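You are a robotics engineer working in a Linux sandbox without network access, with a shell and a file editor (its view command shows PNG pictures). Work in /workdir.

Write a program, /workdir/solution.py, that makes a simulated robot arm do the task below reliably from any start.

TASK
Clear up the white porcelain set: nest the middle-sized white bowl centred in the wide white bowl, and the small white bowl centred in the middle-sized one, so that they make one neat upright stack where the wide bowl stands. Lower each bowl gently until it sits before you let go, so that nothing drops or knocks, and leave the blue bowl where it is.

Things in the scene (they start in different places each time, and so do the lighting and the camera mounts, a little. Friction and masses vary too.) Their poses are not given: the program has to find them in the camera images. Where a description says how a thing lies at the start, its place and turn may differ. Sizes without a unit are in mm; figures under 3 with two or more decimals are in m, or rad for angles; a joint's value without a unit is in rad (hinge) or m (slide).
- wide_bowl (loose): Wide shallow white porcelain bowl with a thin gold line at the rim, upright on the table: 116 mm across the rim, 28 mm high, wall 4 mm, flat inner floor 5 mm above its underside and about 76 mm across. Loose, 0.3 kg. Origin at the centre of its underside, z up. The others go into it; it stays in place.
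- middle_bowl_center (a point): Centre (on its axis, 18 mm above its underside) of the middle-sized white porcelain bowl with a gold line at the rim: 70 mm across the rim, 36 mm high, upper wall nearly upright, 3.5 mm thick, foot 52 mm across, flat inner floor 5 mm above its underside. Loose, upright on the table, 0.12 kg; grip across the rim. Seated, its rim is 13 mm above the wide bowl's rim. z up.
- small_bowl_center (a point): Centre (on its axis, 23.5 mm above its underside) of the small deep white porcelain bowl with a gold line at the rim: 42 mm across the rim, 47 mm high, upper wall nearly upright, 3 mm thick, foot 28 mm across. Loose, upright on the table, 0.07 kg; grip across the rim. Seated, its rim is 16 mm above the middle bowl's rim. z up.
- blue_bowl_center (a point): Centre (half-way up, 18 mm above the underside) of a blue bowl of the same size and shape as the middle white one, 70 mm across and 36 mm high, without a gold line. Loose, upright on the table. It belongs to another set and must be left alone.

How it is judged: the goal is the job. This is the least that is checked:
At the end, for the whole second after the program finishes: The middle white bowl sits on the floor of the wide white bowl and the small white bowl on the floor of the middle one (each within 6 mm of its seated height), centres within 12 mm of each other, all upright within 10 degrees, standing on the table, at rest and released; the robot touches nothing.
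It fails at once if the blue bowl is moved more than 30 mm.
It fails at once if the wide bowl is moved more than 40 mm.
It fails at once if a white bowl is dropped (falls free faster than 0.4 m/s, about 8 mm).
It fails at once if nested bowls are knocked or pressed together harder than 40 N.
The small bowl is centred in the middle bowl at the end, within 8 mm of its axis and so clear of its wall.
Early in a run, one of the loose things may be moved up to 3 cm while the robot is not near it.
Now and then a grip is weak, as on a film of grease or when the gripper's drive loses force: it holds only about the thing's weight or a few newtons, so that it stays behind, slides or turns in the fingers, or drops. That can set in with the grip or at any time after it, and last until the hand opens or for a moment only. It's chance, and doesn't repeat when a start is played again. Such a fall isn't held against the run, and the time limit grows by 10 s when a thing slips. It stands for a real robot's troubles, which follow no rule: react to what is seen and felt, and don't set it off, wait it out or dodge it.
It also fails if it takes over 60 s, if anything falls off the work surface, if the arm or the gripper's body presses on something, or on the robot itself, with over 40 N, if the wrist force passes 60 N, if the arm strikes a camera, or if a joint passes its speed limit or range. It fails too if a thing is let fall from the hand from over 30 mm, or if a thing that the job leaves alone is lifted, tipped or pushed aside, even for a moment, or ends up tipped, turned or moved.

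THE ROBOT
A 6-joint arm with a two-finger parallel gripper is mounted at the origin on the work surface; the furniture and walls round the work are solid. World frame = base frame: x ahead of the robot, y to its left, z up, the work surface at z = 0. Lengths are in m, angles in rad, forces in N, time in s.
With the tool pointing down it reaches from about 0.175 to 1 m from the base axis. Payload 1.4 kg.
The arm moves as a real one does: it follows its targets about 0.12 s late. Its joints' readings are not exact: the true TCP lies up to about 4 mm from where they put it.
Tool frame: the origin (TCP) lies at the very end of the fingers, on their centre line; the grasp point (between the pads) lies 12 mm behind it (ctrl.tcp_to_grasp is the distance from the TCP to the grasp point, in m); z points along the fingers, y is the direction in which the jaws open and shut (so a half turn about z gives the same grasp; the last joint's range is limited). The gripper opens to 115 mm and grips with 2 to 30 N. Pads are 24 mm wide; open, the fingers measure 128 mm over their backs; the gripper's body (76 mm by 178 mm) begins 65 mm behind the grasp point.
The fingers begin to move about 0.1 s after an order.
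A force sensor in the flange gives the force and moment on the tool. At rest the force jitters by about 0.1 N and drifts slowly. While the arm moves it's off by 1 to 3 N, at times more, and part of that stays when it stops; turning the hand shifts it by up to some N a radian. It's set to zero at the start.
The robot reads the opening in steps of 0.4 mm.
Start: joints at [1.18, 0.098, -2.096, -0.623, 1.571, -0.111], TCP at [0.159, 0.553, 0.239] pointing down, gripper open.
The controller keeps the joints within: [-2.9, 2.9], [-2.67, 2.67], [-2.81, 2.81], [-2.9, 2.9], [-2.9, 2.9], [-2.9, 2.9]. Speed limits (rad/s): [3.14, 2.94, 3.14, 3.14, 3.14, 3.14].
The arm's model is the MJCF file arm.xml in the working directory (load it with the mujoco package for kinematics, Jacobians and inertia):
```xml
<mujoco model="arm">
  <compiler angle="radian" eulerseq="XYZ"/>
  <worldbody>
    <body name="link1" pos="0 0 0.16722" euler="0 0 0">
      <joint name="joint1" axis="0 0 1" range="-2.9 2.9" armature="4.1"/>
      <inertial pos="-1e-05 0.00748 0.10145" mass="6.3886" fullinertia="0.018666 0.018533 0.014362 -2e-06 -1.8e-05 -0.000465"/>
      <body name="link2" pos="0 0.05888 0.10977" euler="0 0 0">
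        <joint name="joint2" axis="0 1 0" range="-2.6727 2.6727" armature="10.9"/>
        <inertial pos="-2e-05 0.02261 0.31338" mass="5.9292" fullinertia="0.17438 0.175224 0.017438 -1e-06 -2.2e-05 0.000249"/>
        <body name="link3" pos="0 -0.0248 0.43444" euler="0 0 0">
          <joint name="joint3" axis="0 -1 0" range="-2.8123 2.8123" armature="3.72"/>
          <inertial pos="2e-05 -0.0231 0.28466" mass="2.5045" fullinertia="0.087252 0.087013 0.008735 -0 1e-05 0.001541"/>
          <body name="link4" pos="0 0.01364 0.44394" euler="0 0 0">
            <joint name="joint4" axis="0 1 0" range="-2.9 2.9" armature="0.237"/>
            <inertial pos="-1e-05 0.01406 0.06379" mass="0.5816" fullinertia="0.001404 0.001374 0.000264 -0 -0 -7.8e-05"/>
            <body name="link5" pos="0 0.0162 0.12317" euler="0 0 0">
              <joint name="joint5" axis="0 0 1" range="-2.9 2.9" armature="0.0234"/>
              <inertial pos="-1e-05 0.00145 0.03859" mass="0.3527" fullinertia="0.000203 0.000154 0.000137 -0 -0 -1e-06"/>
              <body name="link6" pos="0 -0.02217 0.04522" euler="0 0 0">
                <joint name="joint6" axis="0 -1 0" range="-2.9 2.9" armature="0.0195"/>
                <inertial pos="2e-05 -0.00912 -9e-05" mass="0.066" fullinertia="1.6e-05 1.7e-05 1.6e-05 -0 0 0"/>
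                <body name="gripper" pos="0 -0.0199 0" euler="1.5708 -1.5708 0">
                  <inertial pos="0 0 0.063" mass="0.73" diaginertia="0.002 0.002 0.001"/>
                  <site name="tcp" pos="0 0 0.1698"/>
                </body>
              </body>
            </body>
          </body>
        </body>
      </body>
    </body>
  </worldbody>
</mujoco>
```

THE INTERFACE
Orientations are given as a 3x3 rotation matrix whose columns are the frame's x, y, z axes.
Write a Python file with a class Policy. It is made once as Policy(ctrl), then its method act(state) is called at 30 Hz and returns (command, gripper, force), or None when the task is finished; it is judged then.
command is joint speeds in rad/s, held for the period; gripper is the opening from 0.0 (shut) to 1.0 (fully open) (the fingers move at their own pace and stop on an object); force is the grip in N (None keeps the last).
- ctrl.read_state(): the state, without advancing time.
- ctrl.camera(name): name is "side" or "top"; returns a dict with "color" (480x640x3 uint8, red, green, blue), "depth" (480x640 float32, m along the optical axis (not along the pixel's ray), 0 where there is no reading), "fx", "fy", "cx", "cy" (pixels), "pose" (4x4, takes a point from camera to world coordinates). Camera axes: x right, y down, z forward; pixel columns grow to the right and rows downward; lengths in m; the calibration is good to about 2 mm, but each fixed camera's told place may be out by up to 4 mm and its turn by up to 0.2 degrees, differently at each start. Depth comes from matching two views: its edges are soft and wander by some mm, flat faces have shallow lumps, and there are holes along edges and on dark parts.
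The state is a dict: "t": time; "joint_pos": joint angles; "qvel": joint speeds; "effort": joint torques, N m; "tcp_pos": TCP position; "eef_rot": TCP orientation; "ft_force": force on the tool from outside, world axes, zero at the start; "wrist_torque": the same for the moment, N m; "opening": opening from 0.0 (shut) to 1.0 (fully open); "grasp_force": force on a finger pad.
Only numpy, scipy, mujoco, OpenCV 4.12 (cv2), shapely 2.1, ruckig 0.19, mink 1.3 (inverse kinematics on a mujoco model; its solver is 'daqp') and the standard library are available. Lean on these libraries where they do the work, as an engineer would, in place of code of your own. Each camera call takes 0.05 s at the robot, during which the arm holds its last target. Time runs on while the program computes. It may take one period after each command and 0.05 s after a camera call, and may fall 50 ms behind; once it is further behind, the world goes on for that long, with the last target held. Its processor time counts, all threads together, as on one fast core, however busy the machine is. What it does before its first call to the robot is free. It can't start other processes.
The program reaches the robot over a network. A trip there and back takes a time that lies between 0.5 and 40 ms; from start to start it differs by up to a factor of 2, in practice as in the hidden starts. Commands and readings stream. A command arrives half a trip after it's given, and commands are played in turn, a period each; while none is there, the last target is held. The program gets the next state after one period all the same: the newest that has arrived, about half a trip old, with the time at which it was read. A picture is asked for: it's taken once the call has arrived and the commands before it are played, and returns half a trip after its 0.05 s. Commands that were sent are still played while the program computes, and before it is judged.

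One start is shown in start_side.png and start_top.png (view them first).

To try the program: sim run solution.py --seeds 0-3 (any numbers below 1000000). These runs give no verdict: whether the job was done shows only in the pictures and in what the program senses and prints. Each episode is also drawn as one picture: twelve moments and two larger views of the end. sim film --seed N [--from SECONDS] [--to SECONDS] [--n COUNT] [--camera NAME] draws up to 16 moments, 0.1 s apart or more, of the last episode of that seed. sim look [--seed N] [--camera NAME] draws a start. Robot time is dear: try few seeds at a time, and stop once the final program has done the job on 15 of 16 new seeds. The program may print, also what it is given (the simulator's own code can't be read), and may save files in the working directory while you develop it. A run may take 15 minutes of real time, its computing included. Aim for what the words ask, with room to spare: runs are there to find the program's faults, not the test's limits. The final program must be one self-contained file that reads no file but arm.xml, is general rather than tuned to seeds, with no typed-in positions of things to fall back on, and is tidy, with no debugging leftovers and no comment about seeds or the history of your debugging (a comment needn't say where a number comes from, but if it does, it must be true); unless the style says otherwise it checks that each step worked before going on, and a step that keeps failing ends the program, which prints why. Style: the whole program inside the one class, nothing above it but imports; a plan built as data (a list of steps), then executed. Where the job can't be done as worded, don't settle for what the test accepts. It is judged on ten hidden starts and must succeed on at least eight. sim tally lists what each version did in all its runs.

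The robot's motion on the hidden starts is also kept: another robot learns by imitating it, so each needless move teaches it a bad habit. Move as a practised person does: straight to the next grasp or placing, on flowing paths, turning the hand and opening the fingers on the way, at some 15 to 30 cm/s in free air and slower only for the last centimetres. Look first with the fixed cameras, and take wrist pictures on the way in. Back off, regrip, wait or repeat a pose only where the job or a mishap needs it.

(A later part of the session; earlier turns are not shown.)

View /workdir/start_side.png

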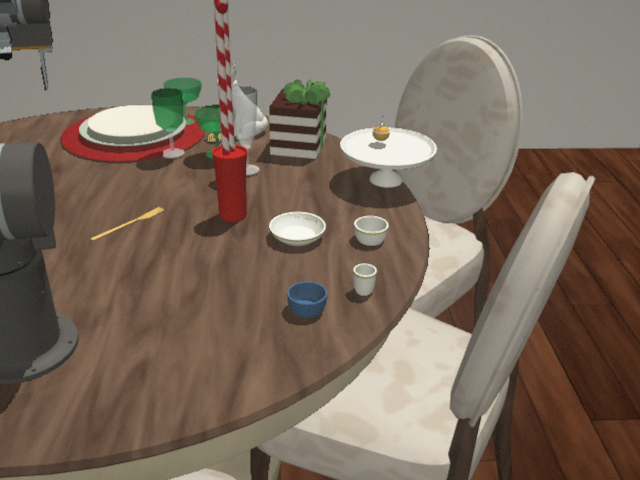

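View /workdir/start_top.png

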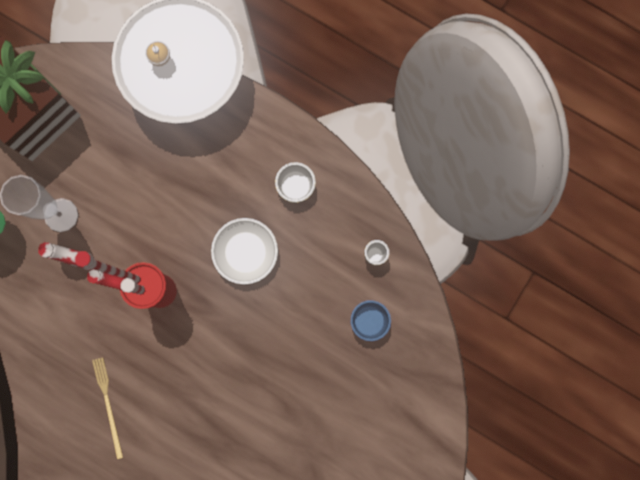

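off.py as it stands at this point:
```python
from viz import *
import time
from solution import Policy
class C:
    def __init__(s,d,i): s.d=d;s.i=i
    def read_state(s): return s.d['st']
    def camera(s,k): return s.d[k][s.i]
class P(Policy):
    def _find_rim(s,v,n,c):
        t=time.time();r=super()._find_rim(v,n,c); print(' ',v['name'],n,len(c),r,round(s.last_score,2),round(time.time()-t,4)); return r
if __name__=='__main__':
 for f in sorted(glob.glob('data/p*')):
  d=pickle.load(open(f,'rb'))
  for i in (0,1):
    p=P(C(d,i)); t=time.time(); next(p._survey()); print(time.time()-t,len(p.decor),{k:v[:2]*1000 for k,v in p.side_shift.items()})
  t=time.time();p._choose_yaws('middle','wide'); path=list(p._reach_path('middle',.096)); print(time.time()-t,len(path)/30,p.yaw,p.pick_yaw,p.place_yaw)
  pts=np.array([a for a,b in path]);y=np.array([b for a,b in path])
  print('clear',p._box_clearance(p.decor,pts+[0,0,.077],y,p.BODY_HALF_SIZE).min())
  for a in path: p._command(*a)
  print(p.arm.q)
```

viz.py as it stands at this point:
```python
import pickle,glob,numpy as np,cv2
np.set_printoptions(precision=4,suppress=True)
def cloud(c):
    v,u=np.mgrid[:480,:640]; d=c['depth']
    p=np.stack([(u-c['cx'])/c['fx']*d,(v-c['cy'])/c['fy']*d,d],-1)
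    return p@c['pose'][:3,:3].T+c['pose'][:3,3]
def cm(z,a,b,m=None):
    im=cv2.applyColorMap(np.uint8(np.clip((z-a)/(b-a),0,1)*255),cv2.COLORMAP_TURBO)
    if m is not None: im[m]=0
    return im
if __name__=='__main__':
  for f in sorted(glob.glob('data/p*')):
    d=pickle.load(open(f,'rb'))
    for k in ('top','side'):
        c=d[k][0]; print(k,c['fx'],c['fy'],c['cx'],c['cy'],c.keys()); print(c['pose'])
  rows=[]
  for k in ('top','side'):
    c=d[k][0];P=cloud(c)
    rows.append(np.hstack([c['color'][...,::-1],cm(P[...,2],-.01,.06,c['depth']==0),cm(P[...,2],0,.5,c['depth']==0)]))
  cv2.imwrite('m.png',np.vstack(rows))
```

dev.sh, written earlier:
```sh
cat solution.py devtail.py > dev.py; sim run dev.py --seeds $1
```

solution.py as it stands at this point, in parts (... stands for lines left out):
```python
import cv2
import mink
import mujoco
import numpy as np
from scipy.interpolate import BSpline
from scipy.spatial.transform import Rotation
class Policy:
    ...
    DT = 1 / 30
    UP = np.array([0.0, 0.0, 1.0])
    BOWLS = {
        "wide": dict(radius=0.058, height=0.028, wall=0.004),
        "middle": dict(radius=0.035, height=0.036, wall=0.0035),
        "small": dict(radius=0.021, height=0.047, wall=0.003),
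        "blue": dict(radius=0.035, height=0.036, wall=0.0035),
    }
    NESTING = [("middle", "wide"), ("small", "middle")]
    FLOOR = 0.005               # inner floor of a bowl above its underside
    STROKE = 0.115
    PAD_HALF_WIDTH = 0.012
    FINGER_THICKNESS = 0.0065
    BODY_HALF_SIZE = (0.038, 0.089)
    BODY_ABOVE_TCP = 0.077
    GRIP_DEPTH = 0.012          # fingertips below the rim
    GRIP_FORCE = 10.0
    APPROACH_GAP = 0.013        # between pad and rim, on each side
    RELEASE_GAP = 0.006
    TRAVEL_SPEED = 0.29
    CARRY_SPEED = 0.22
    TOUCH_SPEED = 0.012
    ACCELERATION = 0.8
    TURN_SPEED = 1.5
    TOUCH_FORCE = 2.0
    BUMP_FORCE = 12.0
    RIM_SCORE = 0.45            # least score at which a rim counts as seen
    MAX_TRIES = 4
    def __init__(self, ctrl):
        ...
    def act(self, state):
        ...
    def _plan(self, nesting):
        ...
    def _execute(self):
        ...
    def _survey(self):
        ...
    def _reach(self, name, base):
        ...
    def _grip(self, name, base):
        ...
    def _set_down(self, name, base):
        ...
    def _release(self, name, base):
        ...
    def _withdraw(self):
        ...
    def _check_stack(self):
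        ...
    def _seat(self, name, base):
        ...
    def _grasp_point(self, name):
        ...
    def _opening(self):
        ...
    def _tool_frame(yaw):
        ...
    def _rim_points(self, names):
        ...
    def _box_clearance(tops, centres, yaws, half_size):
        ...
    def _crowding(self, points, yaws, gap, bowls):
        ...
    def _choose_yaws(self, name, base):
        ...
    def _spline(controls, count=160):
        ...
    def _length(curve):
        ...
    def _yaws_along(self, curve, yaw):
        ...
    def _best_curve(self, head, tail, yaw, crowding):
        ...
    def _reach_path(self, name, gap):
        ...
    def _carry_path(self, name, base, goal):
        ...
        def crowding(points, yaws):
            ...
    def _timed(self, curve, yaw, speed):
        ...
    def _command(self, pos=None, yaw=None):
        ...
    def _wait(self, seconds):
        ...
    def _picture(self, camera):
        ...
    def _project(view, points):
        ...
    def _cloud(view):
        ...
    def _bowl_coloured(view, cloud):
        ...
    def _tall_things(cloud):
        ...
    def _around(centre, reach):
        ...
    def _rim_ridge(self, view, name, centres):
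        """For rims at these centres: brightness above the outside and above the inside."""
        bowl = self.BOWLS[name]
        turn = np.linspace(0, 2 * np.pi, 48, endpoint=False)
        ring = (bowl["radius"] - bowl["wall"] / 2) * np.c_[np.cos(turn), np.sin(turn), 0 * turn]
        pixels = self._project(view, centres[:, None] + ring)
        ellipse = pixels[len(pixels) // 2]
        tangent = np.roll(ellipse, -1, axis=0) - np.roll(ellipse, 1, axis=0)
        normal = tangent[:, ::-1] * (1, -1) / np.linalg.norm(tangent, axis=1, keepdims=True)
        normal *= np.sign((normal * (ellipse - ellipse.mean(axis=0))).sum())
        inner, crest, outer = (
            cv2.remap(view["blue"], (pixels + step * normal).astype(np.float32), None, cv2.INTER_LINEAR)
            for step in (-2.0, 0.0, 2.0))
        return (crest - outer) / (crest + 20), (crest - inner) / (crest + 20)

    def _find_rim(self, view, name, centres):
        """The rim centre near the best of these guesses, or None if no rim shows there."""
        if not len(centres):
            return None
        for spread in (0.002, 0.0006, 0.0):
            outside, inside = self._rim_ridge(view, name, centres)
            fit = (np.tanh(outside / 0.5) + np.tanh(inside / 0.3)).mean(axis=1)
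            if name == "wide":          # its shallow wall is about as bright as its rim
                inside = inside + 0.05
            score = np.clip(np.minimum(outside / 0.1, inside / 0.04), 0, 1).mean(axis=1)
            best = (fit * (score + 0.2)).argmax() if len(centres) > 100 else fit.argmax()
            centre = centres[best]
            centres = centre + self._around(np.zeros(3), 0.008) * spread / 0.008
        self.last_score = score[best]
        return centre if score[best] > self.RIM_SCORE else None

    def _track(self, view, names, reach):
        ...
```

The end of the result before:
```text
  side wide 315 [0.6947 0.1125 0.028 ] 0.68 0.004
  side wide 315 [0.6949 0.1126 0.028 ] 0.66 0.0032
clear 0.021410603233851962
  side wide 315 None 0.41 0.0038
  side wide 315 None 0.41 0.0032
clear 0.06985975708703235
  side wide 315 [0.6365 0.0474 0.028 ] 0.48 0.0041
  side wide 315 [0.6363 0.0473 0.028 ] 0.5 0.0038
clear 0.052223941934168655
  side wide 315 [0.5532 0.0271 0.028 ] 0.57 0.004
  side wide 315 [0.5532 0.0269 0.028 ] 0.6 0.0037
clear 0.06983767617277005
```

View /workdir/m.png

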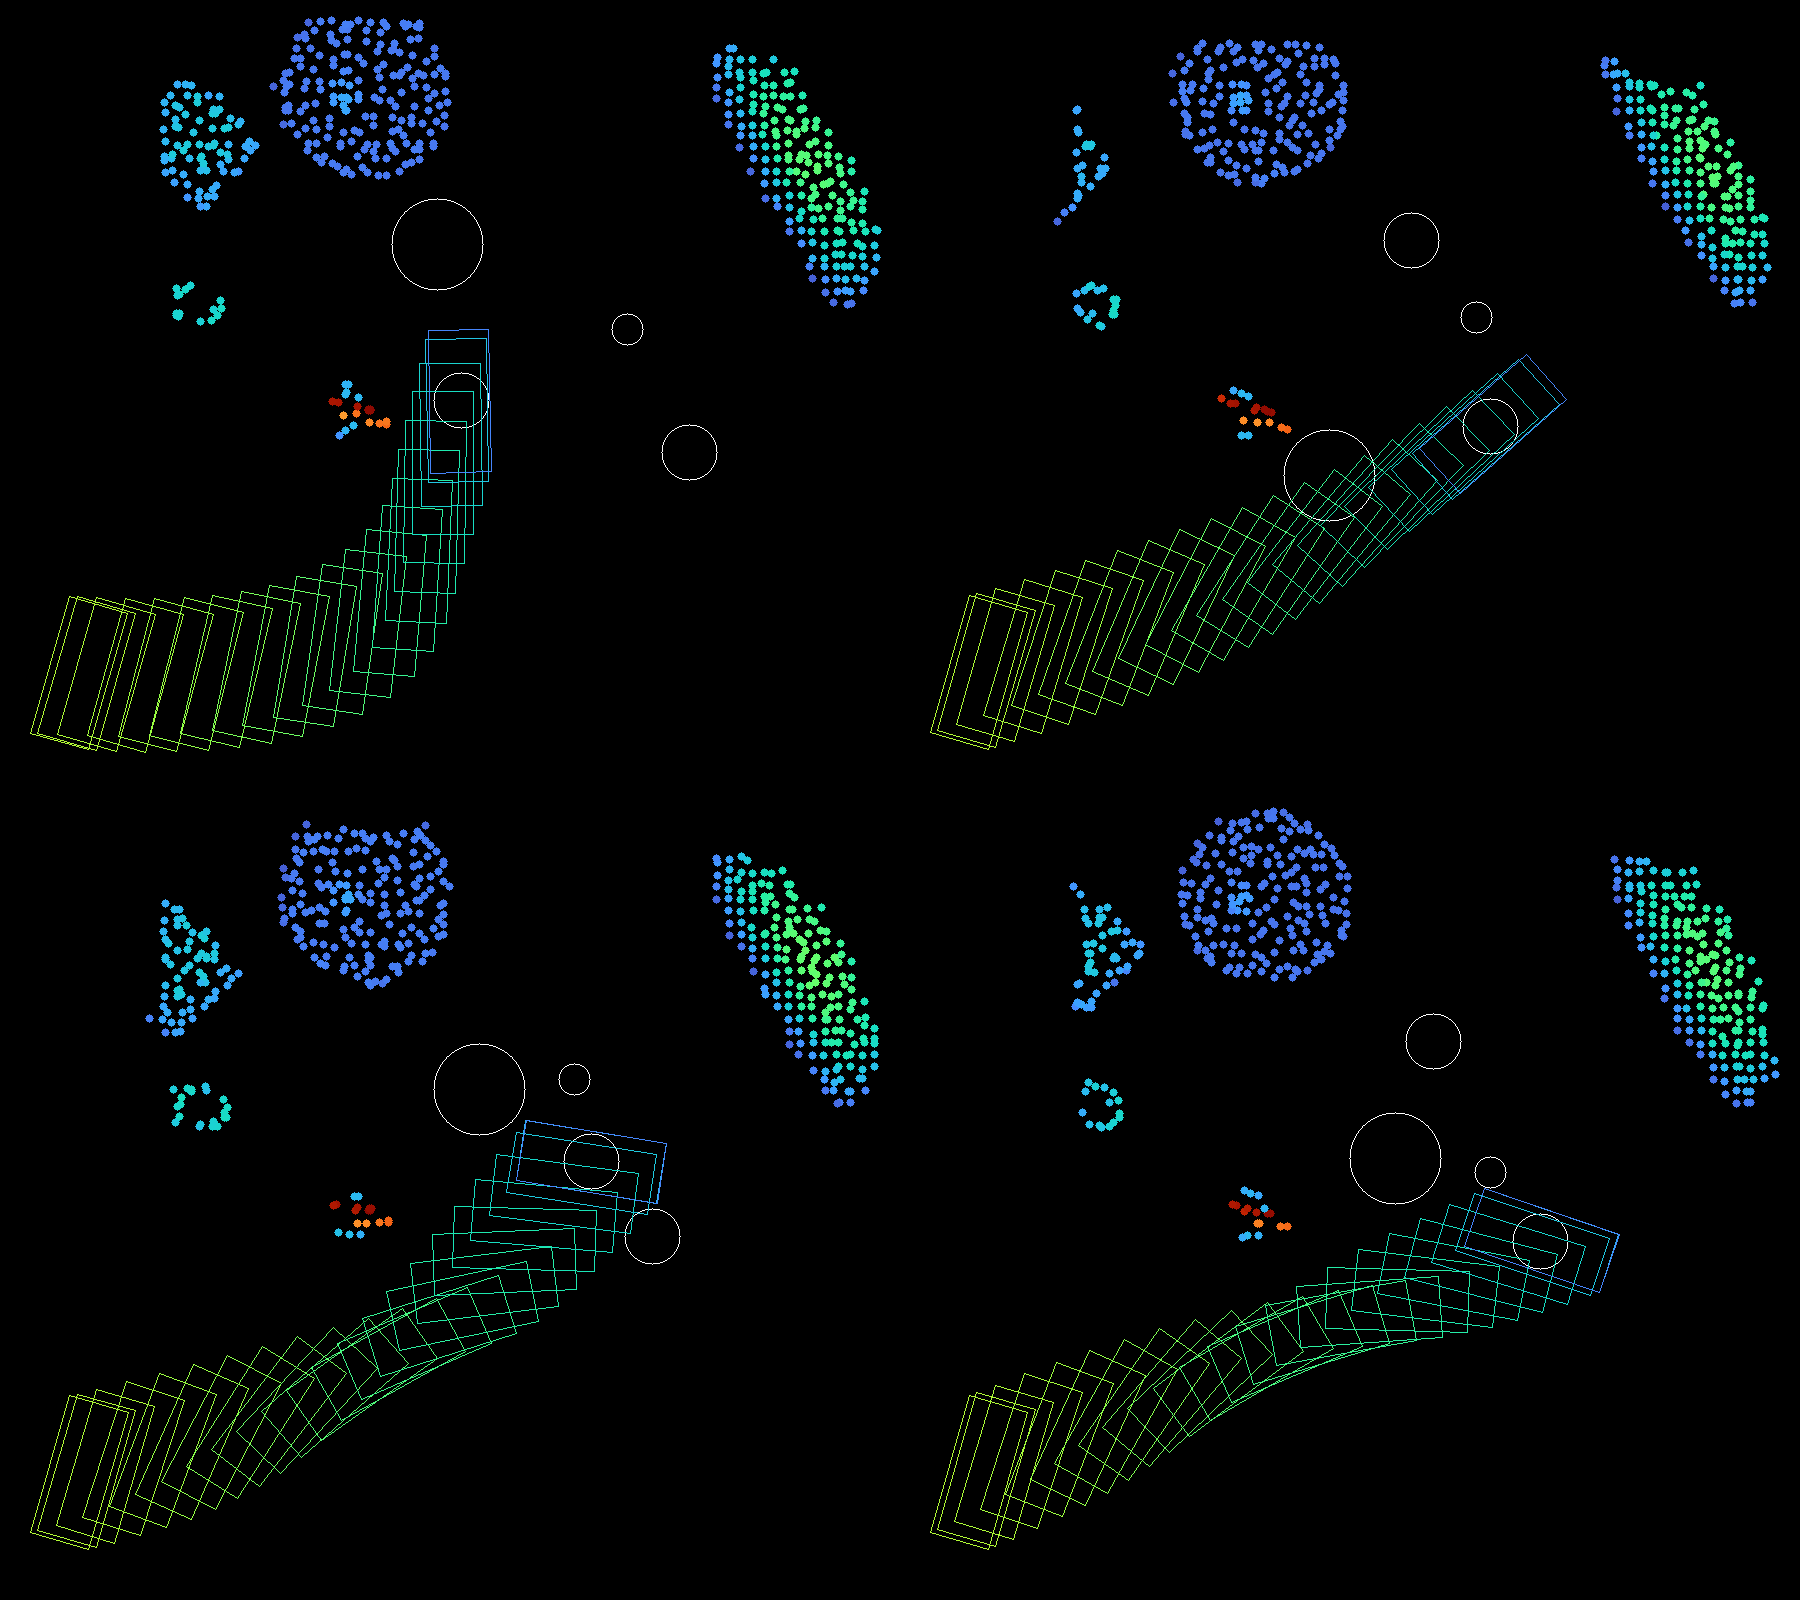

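```bash
cd /workdir; python - <<'E'
s=open('solution.py').read()
s=s.replace('''            if name == "wide":          # its shallow wall is about as bright as its rim
                inside = inside + 0.05
''','')
s=s.replace('''        return (crest - outer) / (crest + 20), (crest - inner) / (crest + 20)
''','''        outside, inside = (crest - outer) / (crest + 20), (crest - inner) / (crest + 20)
        if name == "wide":      # its shallow wall is as bright as its rim: only the outer edge tells
            inside = outside / 2
        return outside, inside
''')
open('solution.py','w').write(s)
E
OMP_NUM_THREADS=1 python off.py | grep -E "wide"; sh dev.sh 1-2
```

```text
  top wide 2725 [0.6947 0.1035 0.028 ] 1.0 0.0416
  side wide 315 [0.6952 0.1123 0.028 ] 1.0 0.0054
0.15964365005493164 481 {'wide': array([-0.5 , -8.85]), 'middle': array([ 1.15, -7.  ]), 'small': array([ 0.65, -6.  ]), 'blue': array([ 0.85, -5.  ])}
  top wide 2755 [0.6948 0.1034 0.028 ] 1.0 0.0321
  side wide 315 [0.6951 0.1124 0.028 ] 1.0 0.0059
0.14403223991394043 474 {'wide': array([-0.35, -9.  ]), 'middle': array([ 1., -7.]), 'small': array([ 0.5 , -6.15]), 'blue': array([ 1., -5.])}
  top wide 2893 [0.4058 0.1131 0.028 ] 1.0 0.0375
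  side wide 315 [0.4098 0.1034 0.028 ] 1.0 0.006
0.1502678394317627 395 {'wide': array([-4. ,  9.7]), 'middle': array([-3.5, 10. ]), 'small': array([-3.3 , 10.35]), 'blue': array([-3.35, 10.35])}
  top wide 2869 [0.4059 0.113  0.028 ] 1.0 0.0384
  side wide 315 [0.4097 0.1033 0.028 ] 1.0 0.0069
0.1534252166748047 394 {'wide': array([-3.85,  9.65]), 'middle': array([-3.35,  9.7 ]), 'small': array([-3.65, 10.5 ]), 'blue': array([-4., 10.])}
  top wide 2800 [0.6381 0.0506 0.028 ] 1.0 0.0328
  side wide 315 [0.6366 0.0475 0.028 ] 1.0 0.0061
0.1365048885345459 466 {'wide': array([1.5 , 3.15]), 'middle': array([0.5 , 1.35]), 'small': array([1.35, 2.  ]), 'blue': array([0., 0.])}
  top wide 2799 [0.6381 0.0506 0.028 ] 1.0 0.0893
  side wide 315 [0.6366 0.0475 0.028 ] 1.0 0.0064
0.18901443481445312 458 {'wide': array([1.5 , 3.15]), 'middle': array([0.85, 1.5 ]), 'small': array([1.35, 2.  ]), 'blue': array([ 0.  , -0.15])}
  top wide 3030 [0.5521 0.0308 0.028 ] 1.0 0.1298
  side wide 315 [0.5532 0.0271 0.028 ] 1.0 0.0057
0.503467321395874 454 {'wide': array([-1.15,  3.65]), 'middle': array([-1.65,  4.85]), 'small': array([-1.65,  4.5 ]), 'blue': array([-1.65,  3.  ])}
  top wide 3000 [0.552  0.0307 0.028 ] 1.0 0.13
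  side wide 315 [0.5533 0.0272 0.028 ] 1.0 0.0061
0.525841236114502 445 {'wide': array([-1.3,  3.5]), 'middle': array([-1.5 ,  4.85]), 'small': array([-1.7 ,  4.65]), 'blue': array([-1.5 ,  3.15])}
seed 1: ran (13.89 s, 0.05 s of it while the program computed)
  peaks (forces smoothed over 0.04 s; joint_speed as a share of its limit): {'wrist_N': 8.85, 'joint_speed': 0.3}
  printed:
    0.00 _survey
    0.20 _reach middle wide
    2.80   track side wide:[0.  0.4] middle:[0. 0.] small:[0. 0.] blue:[0. 0.]
    3.57 _grip middle wide
    4.00   track side middle:None
    4.00   track side wide:[-0.1 -0.3]
    4.00 _set_down middle wide
    6.10 _release middle wide
    6.30 _reach small middle
    7.70   track side wide:[ 0.  -0.1] middle:[2.  0.7] small:[0. 0.] blue:[0. 0.]
    8.53 _grip small middle
    8.97   track side small:None
    8.97   track side middle:[0. 0.]
    8.97 _set_down small middle
    11.66 _release small middle
    11.86 _withdraw
    12.49 _check_stack
    12.49   track side wide:[ 0.1 -0.2] middle:[0.6 1.1] small:None blue:[ 0.1 -0. ]
    12.58 end hand_err [-2.8  3.5  0. ] mid-wide [ 2.5  2.2 13. ] small-mid [-0.6 -1.1 16. ]
    log 3073
seed 2: ran (13.22 s)
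  peaks (forces smoothed over 0.04 s; joint_speed as a share of its limit): {'wrist_N': 3.84, 'joint_speed': 0.38}
  printed:
    0.00 _survey
    0.16 _reach middle wide
    2.62   track side wide:[0. 0.] middle:[0. 0.] small:[ 9.4 27.5] blue:[0. 0.]
    3.38 _grip middle wide
    3.82   track side middle:[2.1 0.3]
    3.82   track side wide:[0. 0.]
    3.82 _set_down middle wide
    5.95 _release middle wide
    6.15 _reach small middle
    7.32   track side wide:[-0.3 -0.3] middle:[0.3 2.5] small:None blue:None
    8.14 _grip small middle
    8.57   track side small:None
    8.57   track side middle:None
    8.57 _set_down small middle
    10.97 _release small middle
    11.18 _withdraw
    11.81 _check_stack
    11.81   track side wide:[0.5 0.5] middle:[0.1 0.4] small:[1.3 5.1] blue:[-1.  -1.4]
    11.91 end hand_err [ 3.4 -2.   0. ] mid-wide [ 0.3  2.8 13. ] small-mid [ 1.1  4.7 16. ]
    log 7592
seed 1 drawn, picture: /workdir/pics/film_6_1.png
seed 2 drawn, picture: /workdir/pics/film_6_2.png
2 run
```

View /workdir/pics/film_6_1.png

```bash
cd /workdir; cat > pv.py <<'E'
import sys
from viz import *
from solution import Policy as B
rows=[]
for k in sys.argv[1:]:
    d=pickle.load(open(f'logs/{k}.pkl','rb'));ims=[]
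    for t,v,rim,pos,yaw in d['pics'][2:]:
        u=B._project(v,pos*[1,1,0]+[0,0,.04]).astype(int); 
        im=cv2.getRectSubPix(v['color'][...,::-1].copy(),(130,130),(float(u[0]),float(u[1])))
        im=cv2.resize(im,None,fx=3,fy=3,interpolation=cv2.INTER_CUBIC);cv2.putText(im,f'{k} {t:.1f}',(5,20),0,.6,(0,255,255));ims.append(im)
    while len(ims)%5: ims.append(ims[0]*0)
    rows+=[np.hstack(ims[i:i+5]) for i in range(0,len(ims),5)]
cv2.imwrite('m.png',np.vstack(rows))
E
cat > tr.py <<'E'
import sys
from viz import *
d=pickle.load(open(f'logs/{sys.argv[1]}.pkl','rb'));a,b=map(float,sys.argv[2:4])
np.set_printoptions(precision=1,suppress=True,floatmode='fixed')
for st,pos,yaw,gap,cpu in d['log']:
    if a<=st['t']<=b: print(f"{st['t']:.2f} cmd",pos*1000,'err',(st['tcp_pos']-pos)*1000,'F',st['ft_force'],f"open {st['opening']*115:.1f}/{gap*1000:.0f} gf {st['grasp_force']:.1f} cpu {cpu*1000:.0f}")
E
python pv.py 3073 7592; python tr.py 3073 2.6 6.6
```

View /workdir/m.png

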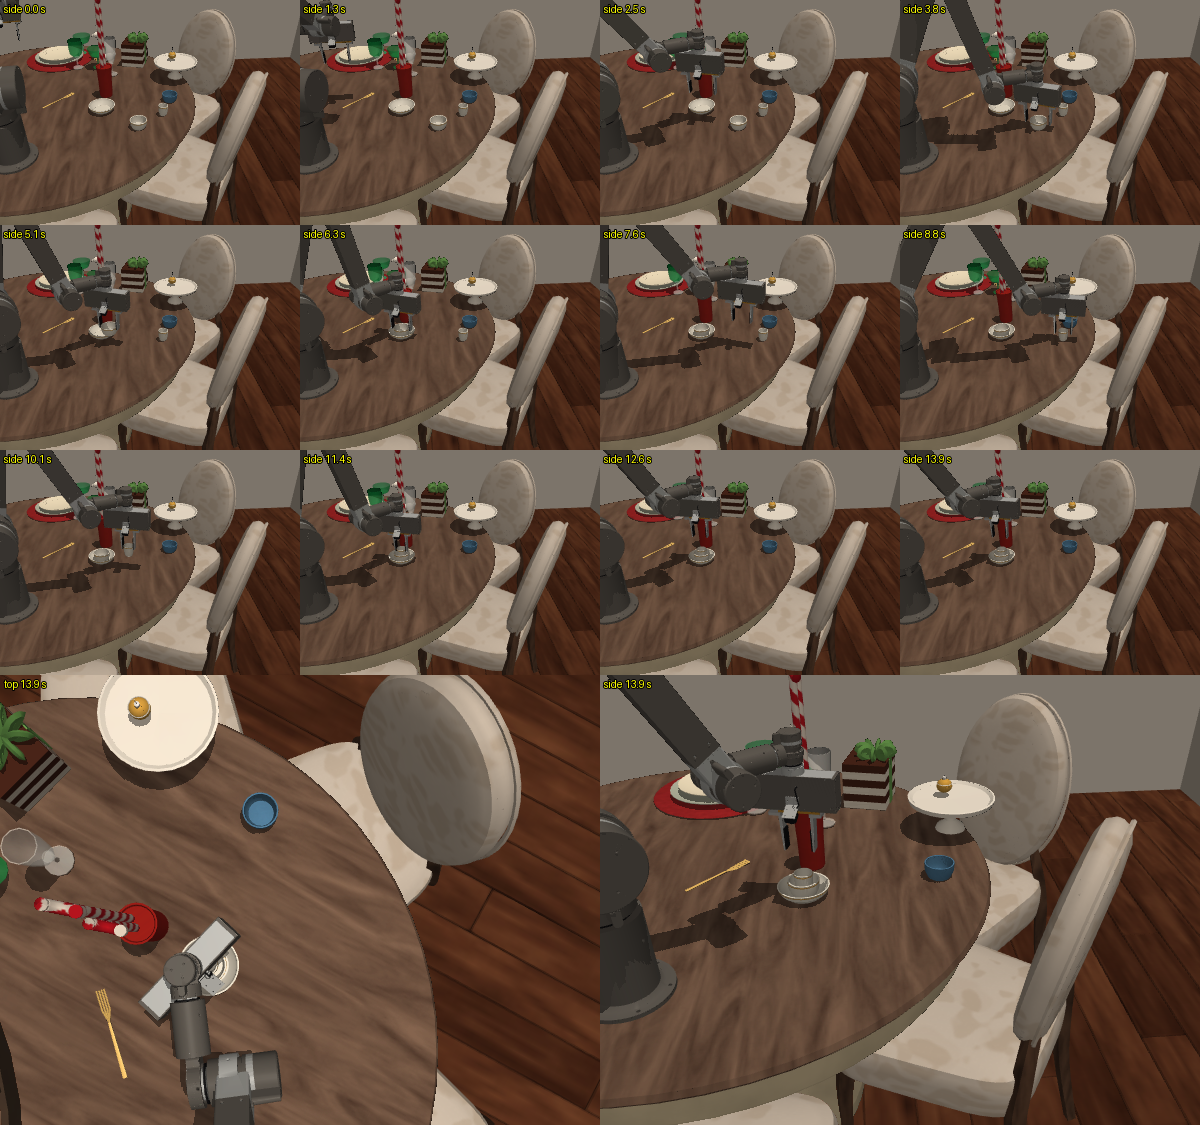

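```text
2.60 cmd [423.9 -26.6 114.4] err [-25.4  34.7  11.6] F [-2.9  0.5  0.7] open 96.0/96 gf 0.0 cpu 0
2.63 cmd [429.3 -34.2 111.7] err [-25.3  34.6  12.2] F [-1.9 -0.2  1.0] open 96.0/96 gf 0.0 cpu 0
2.67 cmd [434.6 -41.7 108.7] err [-25.2  34.4  12.9] F [-2.2 -0.2  1.9] open 96.0/96 gf 0.0 cpu 0
2.70 cmd [439.9 -49.1 105.5] err [-25.1  34.3  13.7] F [-2.2 -1.7  1.3] open 96.0/96 gf 0.0 cpu 2
2.73 cmd [445.1 -56.5 102.1] err [-24.9  34.0  14.6] F [-2.8 -1.2  1.2] open 96.0/96 gf 0.0 cpu 2
2.77 cmd [450.2 -63.7  98.3] err [-24.6  33.7  15.8] F [-3.4 -0.3  1.1] open 96.0/96 gf 0.0 cpu 0
2.80 cmd [455.2 -70.7  94.0] err [-24.2  33.1  17.2] F [-2.7 -0.9  1.8] open 96.0/96 gf 0.0 cpu 97
2.90 cmd [459.4 -76.7  89.1] err [-13.8  18.8  12.8] F [-2.2 -1.4 -0.2] open 96.0/96 gf 0.0 cpu 0
2.93 cmd [462.7 -81.4  83.6] err [-14.5  19.6  15.6] F [-2.8 -0.8  0.7] open 96.0/96 gf 0.0 cpu 0
2.97 cmd [465.3 -85.0  77.7] err [-14.8  19.6  19.2] F [-3.6 -0.1  0.3] open 96.0/96 gf 0.0 cpu 0
3.00 cmd [467.2 -87.8  71.3] err [-13.9  18.3  23.5] F [-3.9 -0.6  0.2] open 96.0/96 gf 0.0 cpu 0
3.03 cmd [468.6 -89.7  65.2] err [-11.8  15.8  26.9] F [-2.0 -0.8  0.6] open 96.0/96 gf 0.0 cpu 0
3.07 cmd [469.5 -90.9  59.6] err [-8.9 12.4 29.0] F [-3.3 -0.9  0.6] open 96.0/96 gf 0.0 cpu 1
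3.10 cmd [469.9 -91.5  54.5] err [-5.9  8.8 29.6] F [-2.4 -1.3  0.5] open 96.0/96 gf 0.0 cpu 0
3.13 cmd [469.9 -91.6  49.8] err [-3.1  5.5 28.6] F [-3.0 -1.1  1.6] open 96.0/96 gf 0.0 cpu 0
3.17 cmd [469.9 -91.6  45.7] err [-1.2  2.9 26.4] F [-2.2 -1.1  0.7] open 96.0/96 gf 0.0 cpu 0
3.20 cmd [469.9 -91.6  42.1] err [-0.3  1.1 23.5] F [-0.7 -1.2 -1.1] open 96.0/96 gf 0.0 cpu 0
3.23 cmd [469.9 -91.6  38.8] err [-0.1  0.2 20.4] F [-1.4 -0.7 -1.4] open 96.0/96 gf 0.0 cpu 2
3.27 cmd [469.9 -91.6  35.9] err [-0.4 -0.2 17.4] F [-2.2 -0.7 -1.0] open 96.0/96 gf 0.0 cpu 0
3.30 cmd [469.9 -91.6  33.4] err [-0.9 -0.2 14.8] F [-2.7 -0.6 -0.7] open 96.0/96 gf 0.0 cpu 0
3.33 cmd [469.9 -91.6  31.1] err [-1.4 -0.1 12.7] F [-3.4 -0.7 -1.1] open 96.0/96 gf 0.0 cpu 1
3.37 cmd [469.9 -91.6  29.0] err [-1.7  0.0 11.0] F [-3.3 -0.8 -0.7] open 96.0/96 gf 0.0 cpu 0
3.40 cmd [469.9 -91.6  27.2] err [-1.9  0.1  9.7] F [-2.4 -1.2  0.3] open 96.0/96 gf 0.0 cpu 1
3.43 cmd [469.9 -91.6  25.6] err [-1.9  0.1  8.7] F [-2.3 -0.7  0.5] open 96.0/96 gf 0.0 cpu 0
3.47 cmd [469.9 -91.6  24.5] err [-1.6  0.0  7.7] F [-2.5 -0.7  0.3] open 96.0/96 gf 0.0 cpu 1
3.50 cmd [469.9 -91.6  24.0] err [-1.3 -0.1  6.3] F [-2.7 -0.4 -0.4] open 96.0/96 gf 0.0 cpu 1
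3.53 cmd [469.9 -91.6  24.0] err [-0.9 -0.3  4.7] F [-3.4 -0.4 -0.3] open 96.0/96 gf 0.0 cpu 0
3.57 cmd [469.9 -91.6  24.0] err [-0.5 -0.4  3.3] F [-2.8 -0.7 -0.8] open 96.0/96 gf 0.0 cpu 0
3.60 cmd [469.9 -91.6  24.0] err [-0.3 -0.5  2.2] F [-2.2 -0.6 -0.8] open 96.0/96 gf 0.0 cpu 0
3.63 cmd [469.9 -91.6  24.0] err [-0.2 -0.5  1.3] F [-2.1 -0.7 -0.6] open 96.0/96 gf 0.0 cpu 0
3.67 cmd [469.9 -91.6  24.0] err [-0.2 -0.5  0.8] F [-2.6 -0.5 -0.4] open 96.0/0 gf 0.0 cpu 0
3.70 cmd [469.9 -91.6  24.0] err [-0.1 -0.5  0.7] F [-2.5 -0.8 -0.4] open 96.0/0 gf 0.0 cpu 2
3.73 cmd [469.9 -91.6  24.0] err [ 0.1 -0.6  0.8] F [-2.5 -0.6 -0.0] open 96.0/0 gf 0.0 cpu 0
3.77 cmd [469.9 -91.6  24.0] err [ 0.2 -0.5  0.9] F [-2.6 -0.3 -0.4] open 96.0/0 gf 0.0 cpu 2
3.80 cmd [469.9 -91.6  24.0] err [ 0.2 -0.5  0.9] F [-2.3 -0.5 -0.1] open 95.0/0 gf 0.0 cpu 0
3.83 cmd [469.9 -91.6  24.0] err [ 0.3 -0.5  0.9] F [-2.6 -0.4 -0.3] open 91.8/0 gf 0.0 cpu 0
3.87 cmd [469.9 -91.6  24.0] err [ 0.3 -0.4  0.9] F [-2.7 -0.3 -0.4] open 87.5/0 gf 0.0 cpu 0
3.90 cmd [469.9 -91.6  24.0] err [ 0.4 -0.4  1.0] F [-2.8 -0.4 -0.1] open 82.5/0 gf 0.0 cpu 0
3.93 cmd [469.9 -91.6  24.0] err [ 0.4 -0.3  1.0] F [-2.8 -0.4 -0.2] open 77.5/0 gf 0.0 cpu 0
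3.97 cmd [469.9 -91.6  24.0] err [ 0.4 -0.3  1.0] F [-2.5 -0.5 -0.2] open 72.2/0 gf 0.0 cpu 0
4.00 cmd [469.9 -91.6  24.9] err [ 0.5 -0.3  0.1] F [-2.7 -0.3 -0.3] open 69.7/0 gf 10.0 cpu 53
4.10 cmd [469.9 -91.6  25.8] err [ 0.5 -0.3 -0.8] F [-2.8 -0.6 -0.7] open 69.7/0 gf 10.0 cpu 0
4.13 cmd [469.9 -91.5  28.0] err [ 0.5 -0.3 -3.0] F [-2.7 -0.6 -0.7] open 69.7/0 gf 10.0 cpu 0
4.17 cmd [469.8 -91.3  31.1] err [ 0.6 -0.5 -6.1] F [-2.7 -0.5 -1.4] open 69.7/0 gf 10.0 cpu 0
4.20 cmd [469.5 -90.9  35.1] err [  0.8  -0.8 -10.0] F [-2.6 -0.8 -1.7] open 69.7/0 gf 10.0 cpu 0
4.23 cmd [469.0 -90.1  39.9] err [  1.0  -1.5 -14.4] F [-2.4 -1.0 -2.2] open 69.7/0 gf 10.0 cpu 0
4.27 cmd [468.0 -88.6  45.4] err [  1.6  -2.8 -18.8] F [-2.0 -0.9 -2.1] open 69.7/0 gf 10.0 cpu 0
4.30 cmd [466.4 -86.1  51.3] err [  2.8  -5.0 -22.7] F [-1.9 -0.7 -2.5] open 69.7/0 gf 10.0 cpu 0
4.33 cmd [464.2 -82.7  57.0] err [  4.6  -8.0 -25.3] F [-2.7 -1.3 -1.8] open 69.7/0 gf 10.0 cpu 0
4.37 cmd [461.4 -78.4  61.7] err [  6.9 -11.6 -25.9] F [-1.6 -1.6 -0.8] open 69.7/0 gf 10.0 cpu 2
4.40 cmd [458.0 -73.2  65.5] err [  9.6 -15.6 -24.7] F [-2.4 -1.0 -0.9] open 69.7/0 gf 10.0 cpu 0
4.43 cmd [454.4 -67.5  68.3] err [ 12.3 -19.3 -21.7] F [-2.0 -2.0 -1.3] open 69.7/0 gf 10.0 cpu 0
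4.47 cmd [450.5 -61.6  70.2] err [ 14.9 -22.6 -17.5] F [-1.9 -1.3 -1.7] open 69.7/0 gf 10.0 cpu 0
4.50 cmd [446.6 -55.5  71.4] err [ 17.2 -25.2 -12.6] F [-1.8 -0.9 -0.0] open 69.7/0 gf 10.0 cpu 0
4.53 cmd [442.6 -49.3  71.9] err [ 19.0 -27.0  -7.8] F [-1.2 -1.3 -0.3] open 69.7/0 gf 10.0 cpu 0
4.57 cmd [438.6 -43.2  72.0] err [ 20.2 -28.1  -3.4] F [-0.9 -1.5 -0.0] open 69.7/0 gf 10.0 cpu 0
4.60 cmd [434.9 -36.9  72.0] err [ 20.6 -28.8  -0.1] F [-1.0 -1.9  0.7] open 69.7/0 gf 10.0 cpu 0
4.63 cmd [431.3 -30.5  72.0] err [ 20.4 -29.2   2.0] F [-0.1 -1.0 -0.4] open 69.7/0 gf 10.0 cpu 0
4.67 cmd [428.0 -23.9  72.0] err [ 19.6 -29.6   3.1] F [-1.3 -1.9 -1.4] open 69.7/0 gf 10.0 cpu 0
4.70 cmd [424.9 -17.3  72.0] err [ 18.2 -29.9   3.2] F [-1.4 -2.4 -2.0] open 69.7/0 gf 10.0 cpu 0
4.73 cmd [422.2 -10.5  72.0] err [ 16.7 -30.2   3.0] F [-1.8 -1.0  0.1] open 69.7/0 gf 10.0 cpu 0
4.77 cmd [419.6  -3.6  72.0] err [ 15.1 -30.6   2.5] F [-2.1 -1.5 -1.0] open 69.7/0 gf 10.0 cpu 0
4.80 cmd [417.4   3.4  72.0] err [ 13.4 -30.9   2.0] F [-2.6 -1.1 -0.6] open 69.7/0 gf 10.0 cpu 0
4.83 cmd [415.4  10.5  72.0] err [ 11.9 -31.3   1.5] F [-2.6 -0.9 -1.0] open 69.7/0 gf 10.0 cpu 2
4.87 cmd [413.7  17.6  72.0] err [ 10.4 -31.7   1.1] F [-2.2 -0.7 -1.4] open 69.7/0 gf 10.0 cpu 0
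4.90 cmd [412.3  24.8  72.0] err [  9.0 -32.1   0.9] F [-2.9 -0.9 -1.4] open 69.7/0 gf 10.0 cpu 0
4.93 cmd [411.2  32.0  72.0] err [  7.7 -32.4   0.8] F [-3.2 -1.3 -1.4] open 69.7/0 gf 10.0 cpu 1
4.97 cmd [410.4  39.3  72.0] err [  6.4 -32.7   0.8] F [-3.0 -2.7 -0.9] open 69.7/0 gf 10.0 cpu 0
5.00 cmd [409.8  46.6  72.0] err [  5.2 -32.9   0.8] F [-3.6 -1.9 -0.3] open 69.7/0 gf 10.0 cpu 1
5.03 cmd [409.5  54.0  72.0] err [  4.0 -33.1   0.9] F [-3.3 -1.7 -0.5] open 69.7/0 gf 10.0 cpu 0
5.07 cmd [409.3  61.3  71.9] err [  2.9 -33.2   1.0] F [-3.5 -1.5 -1.1] open 69.7/0 gf 10.0 cpu 0
5.10 cmd [409.2  68.6  71.6] err [  2.1 -33.2   1.3] F [-2.5 -0.4 -0.9] open 69.7/0 gf 8.8 cpu 1
5.13 cmd [409.1  75.9  71.1] err [  1.5 -33.3   1.9] F [-1.8 -1.0 -1.1] open 69.7/0 gf 10.0 cpu 0
5.17 cmd [408.9  83.2  70.1] err [  1.0 -33.2   2.9] F [-2.9 -1.5 -0.7] open 69.7/0 gf 10.0 cpu 0
5.20 cmd [408.8  90.3  68.7] err [  0.7 -33.0   4.4] F [-3.0 -0.9 -0.9] open 69.7/0 gf 10.0 cpu 3
5.23 cmd [408.7  96.4  66.8] err [  0.7 -31.8   6.3] F [-2.2  0.6 -1.8] open 69.7/0 gf 10.0 cpu 0
5.27 cmd [408.6 101.6  64.4] err [  0.8 -29.6   8.5] F [-2.1 -0.8 -2.3] open 69.7/0 gf 10.0 cpu 0
5.30 cmd [408.5 105.5  61.5] err [  1.0 -26.3  11.0] F [-3.1 -1.7 -0.4] open 69.7/0 gf 10.0 cpu 0
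5.33 cmd [408.5 108.2  58.1] err [  1.3 -22.0  13.6] F [-3.4 -1.2 -0.9] open 69.7/0 gf 10.0 cpu 0
5.37 cmd [408.4 109.4  54.5] err [  1.5 -16.9  15.8] F [-2.8 -0.9 -0.9] open 69.7/0 gf 10.0 cpu 0
5.40 cmd [408.4 109.7  51.2] err [  1.8 -11.5  17.3] F [-2.9 -1.0 -1.3] open 69.7/0 gf 10.0 cpu 2
5.43 cmd [408.4 109.7  48.3] err [ 1.9 -6.9 17.7] F [-2.3 -0.4 -1.7] open 69.7/0 gf 10.0 cpu 0
5.47 cmd [408.4 109.7  45.8] err [ 1.9 -3.5 17.3] F [-2.7 -0.0 -0.6] open 69.7/0 gf 10.0 cpu 0
5.50 cmd [408.4 109.7  43.6] err [ 1.8 -1.3 16.1] F [-2.5 -0.7 -0.8] open 69.7/0 gf 10.0 cpu 1
5.53 cmd [408.4 109.7  41.7] err [ 1.4 -0.1 14.3] F [-1.8 -0.2 -0.5] open 69.7/0 gf 10.0 cpu 0
5.57 cmd [408.4 109.7  40.0] err [ 0.9  0.4 12.3] F [-0.7  0.1 -0.5] open 69.7/0 gf 10.0 cpu 0
5.60 cmd [408.4 109.7  38.5] err [ 0.3  0.5 10.4] F [-2.8  0.2 -1.8] open 69.7/0 gf 10.0 cpu 0
5.63 cmd [408.4 109.7  37.1] err [-0.1  0.5  8.7] F [-2.2 -0.2 -1.3] open 69.7/0 gf 10.0 cpu 1
5.67 cmd [408.4 109.7  36.0] err [-0.4  0.5  7.3] F [-2.5 -1.2 -1.6] open 69.7/0 gf 10.0 cpu 0
5.70 cmd [408.4 109.7  35.0] err [-0.6  0.5  6.2] F [-2.9 -0.9 -1.7] open 69.7/0 gf 10.0 cpu 0
5.73 cmd [408.4 109.7  34.1] err [-0.5  0.5  5.5] F [-2.8 -0.1 -1.1] open 69.7/0 gf 10.0 cpu 0
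5.77 cmd [408.4 109.7  33.4] err [-0.4  0.5  4.9] F [-2.7 -0.6 -1.2] open 69.7/0 gf 10.0 cpu 0
5.80 cmd [408.4 109.7  32.7] err [-0.2  0.4  4.4] F [-2.4 -0.9 -1.2] open 69.7/0 gf 10.0 cpu 0
5.83 cmd [408.4 109.7  32.1] err [0.0 0.4 4.2] F [-2.5 -0.9 -1.0] open 69.7/0 gf 10.0 cpu 0
5.87 cmd [408.4 109.7  31.6] err [0.2 0.3 3.9] F [-2.3 -0.8 -1.0] open 69.7/0 gf 10.0 cpu 0
5.90 cmd [408.4 109.7  31.1] err [0.4 0.3 3.6] F [-2.9 -0.5 -1.1] open 69.7/0 gf 10.0 cpu 1
5.93 cmd [408.4 109.7  30.7] err [0.5 0.3 3.5] F [-2.6 -0.6 -1.1] open 69.7/0 gf 10.0 cpu 0
5.97 cmd [408.4 109.7  30.2] err [0.6 0.2 3.3] F [-3.3 -0.6 -1.1] open 69.7/0 gf 10.0 cpu 0
6.00 cmd [408.4 109.7  29.8] err [0.6 0.2 3.2] F [-3.5 -1.2 -0.7] open 69.7/0 gf 10.0 cpu 1
6.03 cmd [408.4 109.7  29.4] err [0.6 0.2 3.1] F [-2.8 -1.1 -0.6] open 69.7/0 gf 10.0 cpu 0
6.07 cmd [408.4 109.7  32.1] err [0.8 0.2 0.0] F [-4.1 -0.9  6.3] open 69.7/0 gf 10.0 cpu 0
6.10 cmd [408.4 109.7  32.1] err [ 1.3  0.2 -0.0] F [-4.7 -0.6  8.6] open 69.7/82 gf 10.0 cpu 0
6.13 cmd [408.4 109.7  32.1] err [ 1.8  0.2 -0.1] F [-4.4 -0.5 10.7] open 69.7/82 gf 10.0 cpu 0
6.17 cmd [408.4 109.7  32.1] err [ 1.9  0.2 -0.0] F [-3.8 -0.7  6.6] open 69.7/82 gf 10.0 cpu 0
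6.20 cmd [408.4 109.7  32.1] err [1.6 0.2 0.1] F [-2.4 -0.2  1.6] open 69.7/82 gf 10.0 cpu 0
6.23 cmd [408.4 109.7  32.1] err [1.3 0.2 0.1] F [-2.9 -0.2 -0.2] open 70.8/82 gf 0.0 cpu 0
6.27 cmd [408.4 109.7  32.1] err [1.2 0.1 0.4] F [-3.1 -0.5  0.2] open 74.0/82 gf 0.0 cpu 0
6.30 cmd [408.4 109.7  33.2] err [ 1.3  0.2 -0.4] F [-2.7 -0.6 -0.2] open 77.9/82 gf 0.0 cpu 20
6.33 cmd [408.4 109.7  34.3] err [ 1.4  0.2 -1.3] F [-3.1 -0.3 -0.1] open 80.0/82 gf 0.0 cpu 2
6.37 cmd [408.4 109.7  36.2] err [ 1.4  0.2 -3.1] F [-3.0 -0.7 -0.3] open 81.1/82 gf 0.0 cpu 0
6.40 cmd [408.4 109.7  39.3] err [ 1.1  0.1 -6.2] F [-2.9 -0.3  0.2] open 81.5/82 gf 0.0 cpu 0
6.43 cmd [408.4 109.7  43.2] err [  0.6   0.1 -10.0] F [-2.4 -0.0 -0.1] open 81.8/82 gf 0.0 cpu 0
6.47 cmd [408.4 109.7  48.1] err [  0.1   0.0 -14.3] F [-2.5 -0.6 -0.9] open 81.8/82 gf 0.0 cpu 0
6.50 cmd [408.4 109.7  53.9] err [ -0.5  -0.1 -19.0] F [-2.1 -1.2 -1.1] open 81.8/82 gf 0.0 cpu 0
6.53 cmd [408.4 109.7  60.6] err [ -1.0  -0.2 -23.7] F [-2.3 -0.5 -1.0] open 81.8/82 gf 0.0 cpu 0
6.57 cmd [408.4 109.7  68.1] err [ -1.4  -0.2 -28.3] F [-2.7 -0.1 -1.0] open 81.8/68 gf 0.0 cpu 1
6.60 cmd [408.4 109.7  75.7] err [ -1.7  -0.3 -32.0] F [-2.6 -0.6 -1.7] open 82.2/68 gf 0.0 cpu 2
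```

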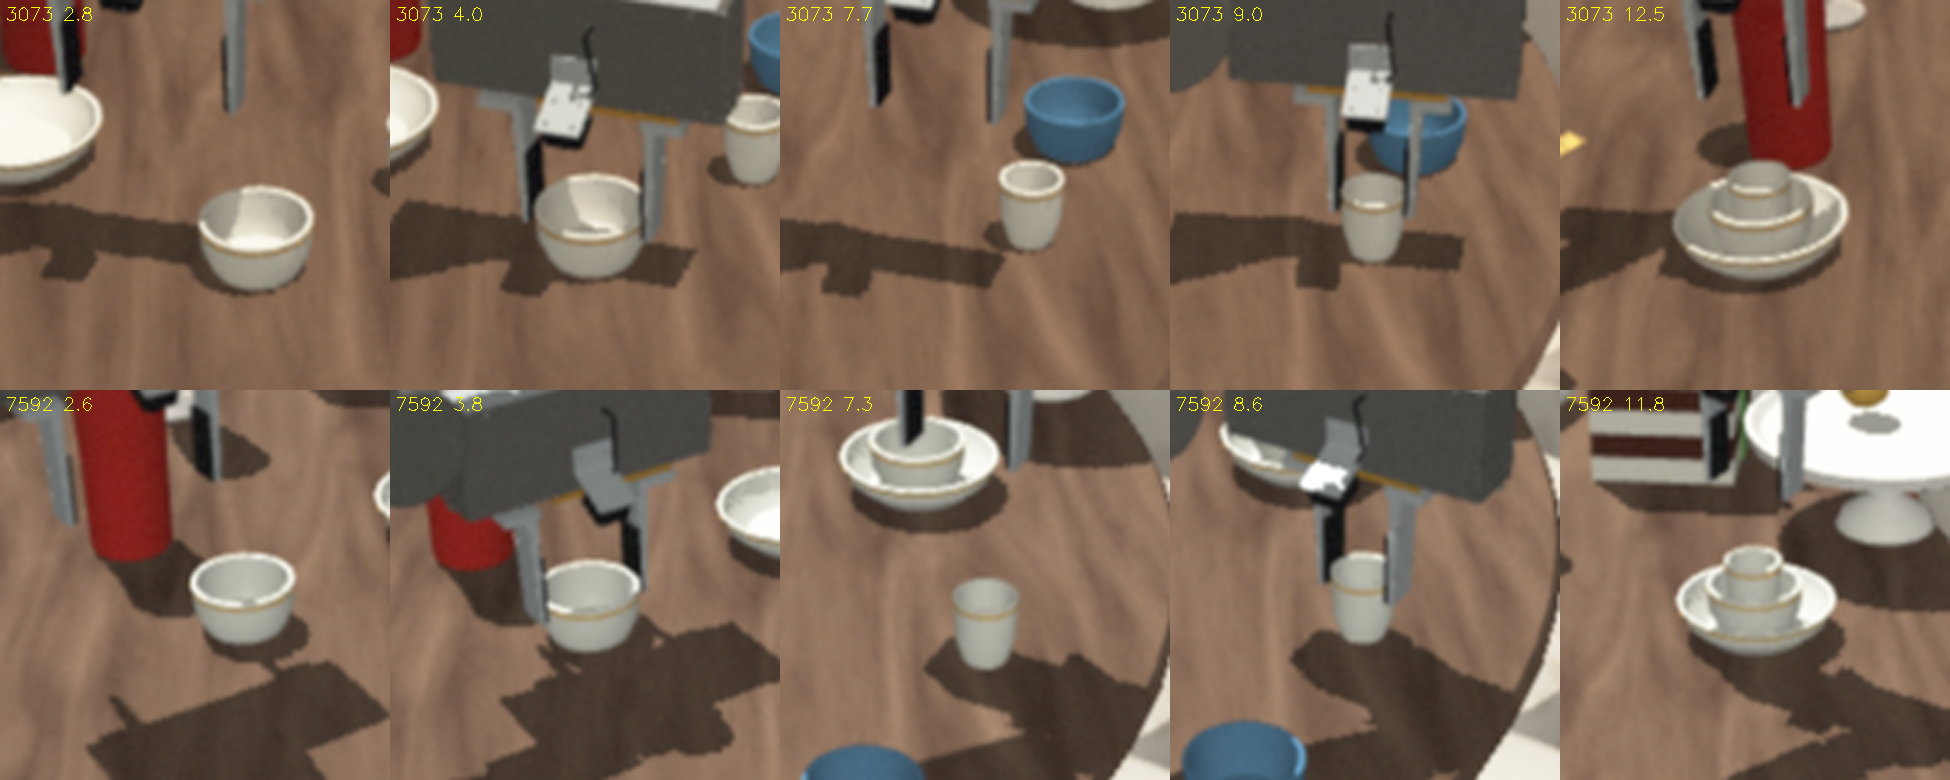

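```bash
cd /workdir; cat > v3.py <<'E'
from viz import *
from solution import Policy as B
im=np.zeros((700,1400,3),np.uint8);T=[]
for k in ('3073','7592'):
  d=pickle.load(open(f'logs/{k}.pkl','rb'))
  for i in (3,5):
    t,v,rim,pos,yaw=d['pics'][i]
    P=(cloud(v)[v['depth']>0]-pos)@B._tool_frame(yaw);C=v['color'][v['depth']>0][:,::-1]
    m=(abs(P[:,:2])<.15).all(1)&(P[:,2]>-.25)&(P[:,2]<.03)
    for p,c in zip(P[m],C[m]):
        cv2.circle(im,(int(350+p[0]*2000),int(600+p[2]*2000)),1,np.minimum(c*1.+40,255).tolist(),-1)
        if p[2]<-.04 and p[2]>-.15: cv2.circle(im,(int(1050+p[0]*2000),int(350+p[1]*2000)),1,np.minimum(c*1.+40,255).tolist(),-1)
  for t,v,rim,pos,yaw in d['pics'][2:]:
    u=B._project(v,pos*[1,1,0]+[0,0,.04]);c=v['color'].astype(np.float32)
    tone=c[...,2]/(c[...,0]+20)
    T.append(cv2.resize(cm(cv2.getRectSubPix(tone,(93,93),(float(u[0]),float(u[1]))),.3,1.),(280,280),interpolation=0))
for g in range(0,1400,100): cv2.line(im,(g+50,0),(g+50,700),(0,80,0));cv2.line(im,(0,g),(1400,g),(0,80,0))
cv2.imwrite('m.png',np.vstack([im,np.hstack(T[:5]),np.hstack(T[5:])]))
E
python v3.py
```

View /workdir/m.png

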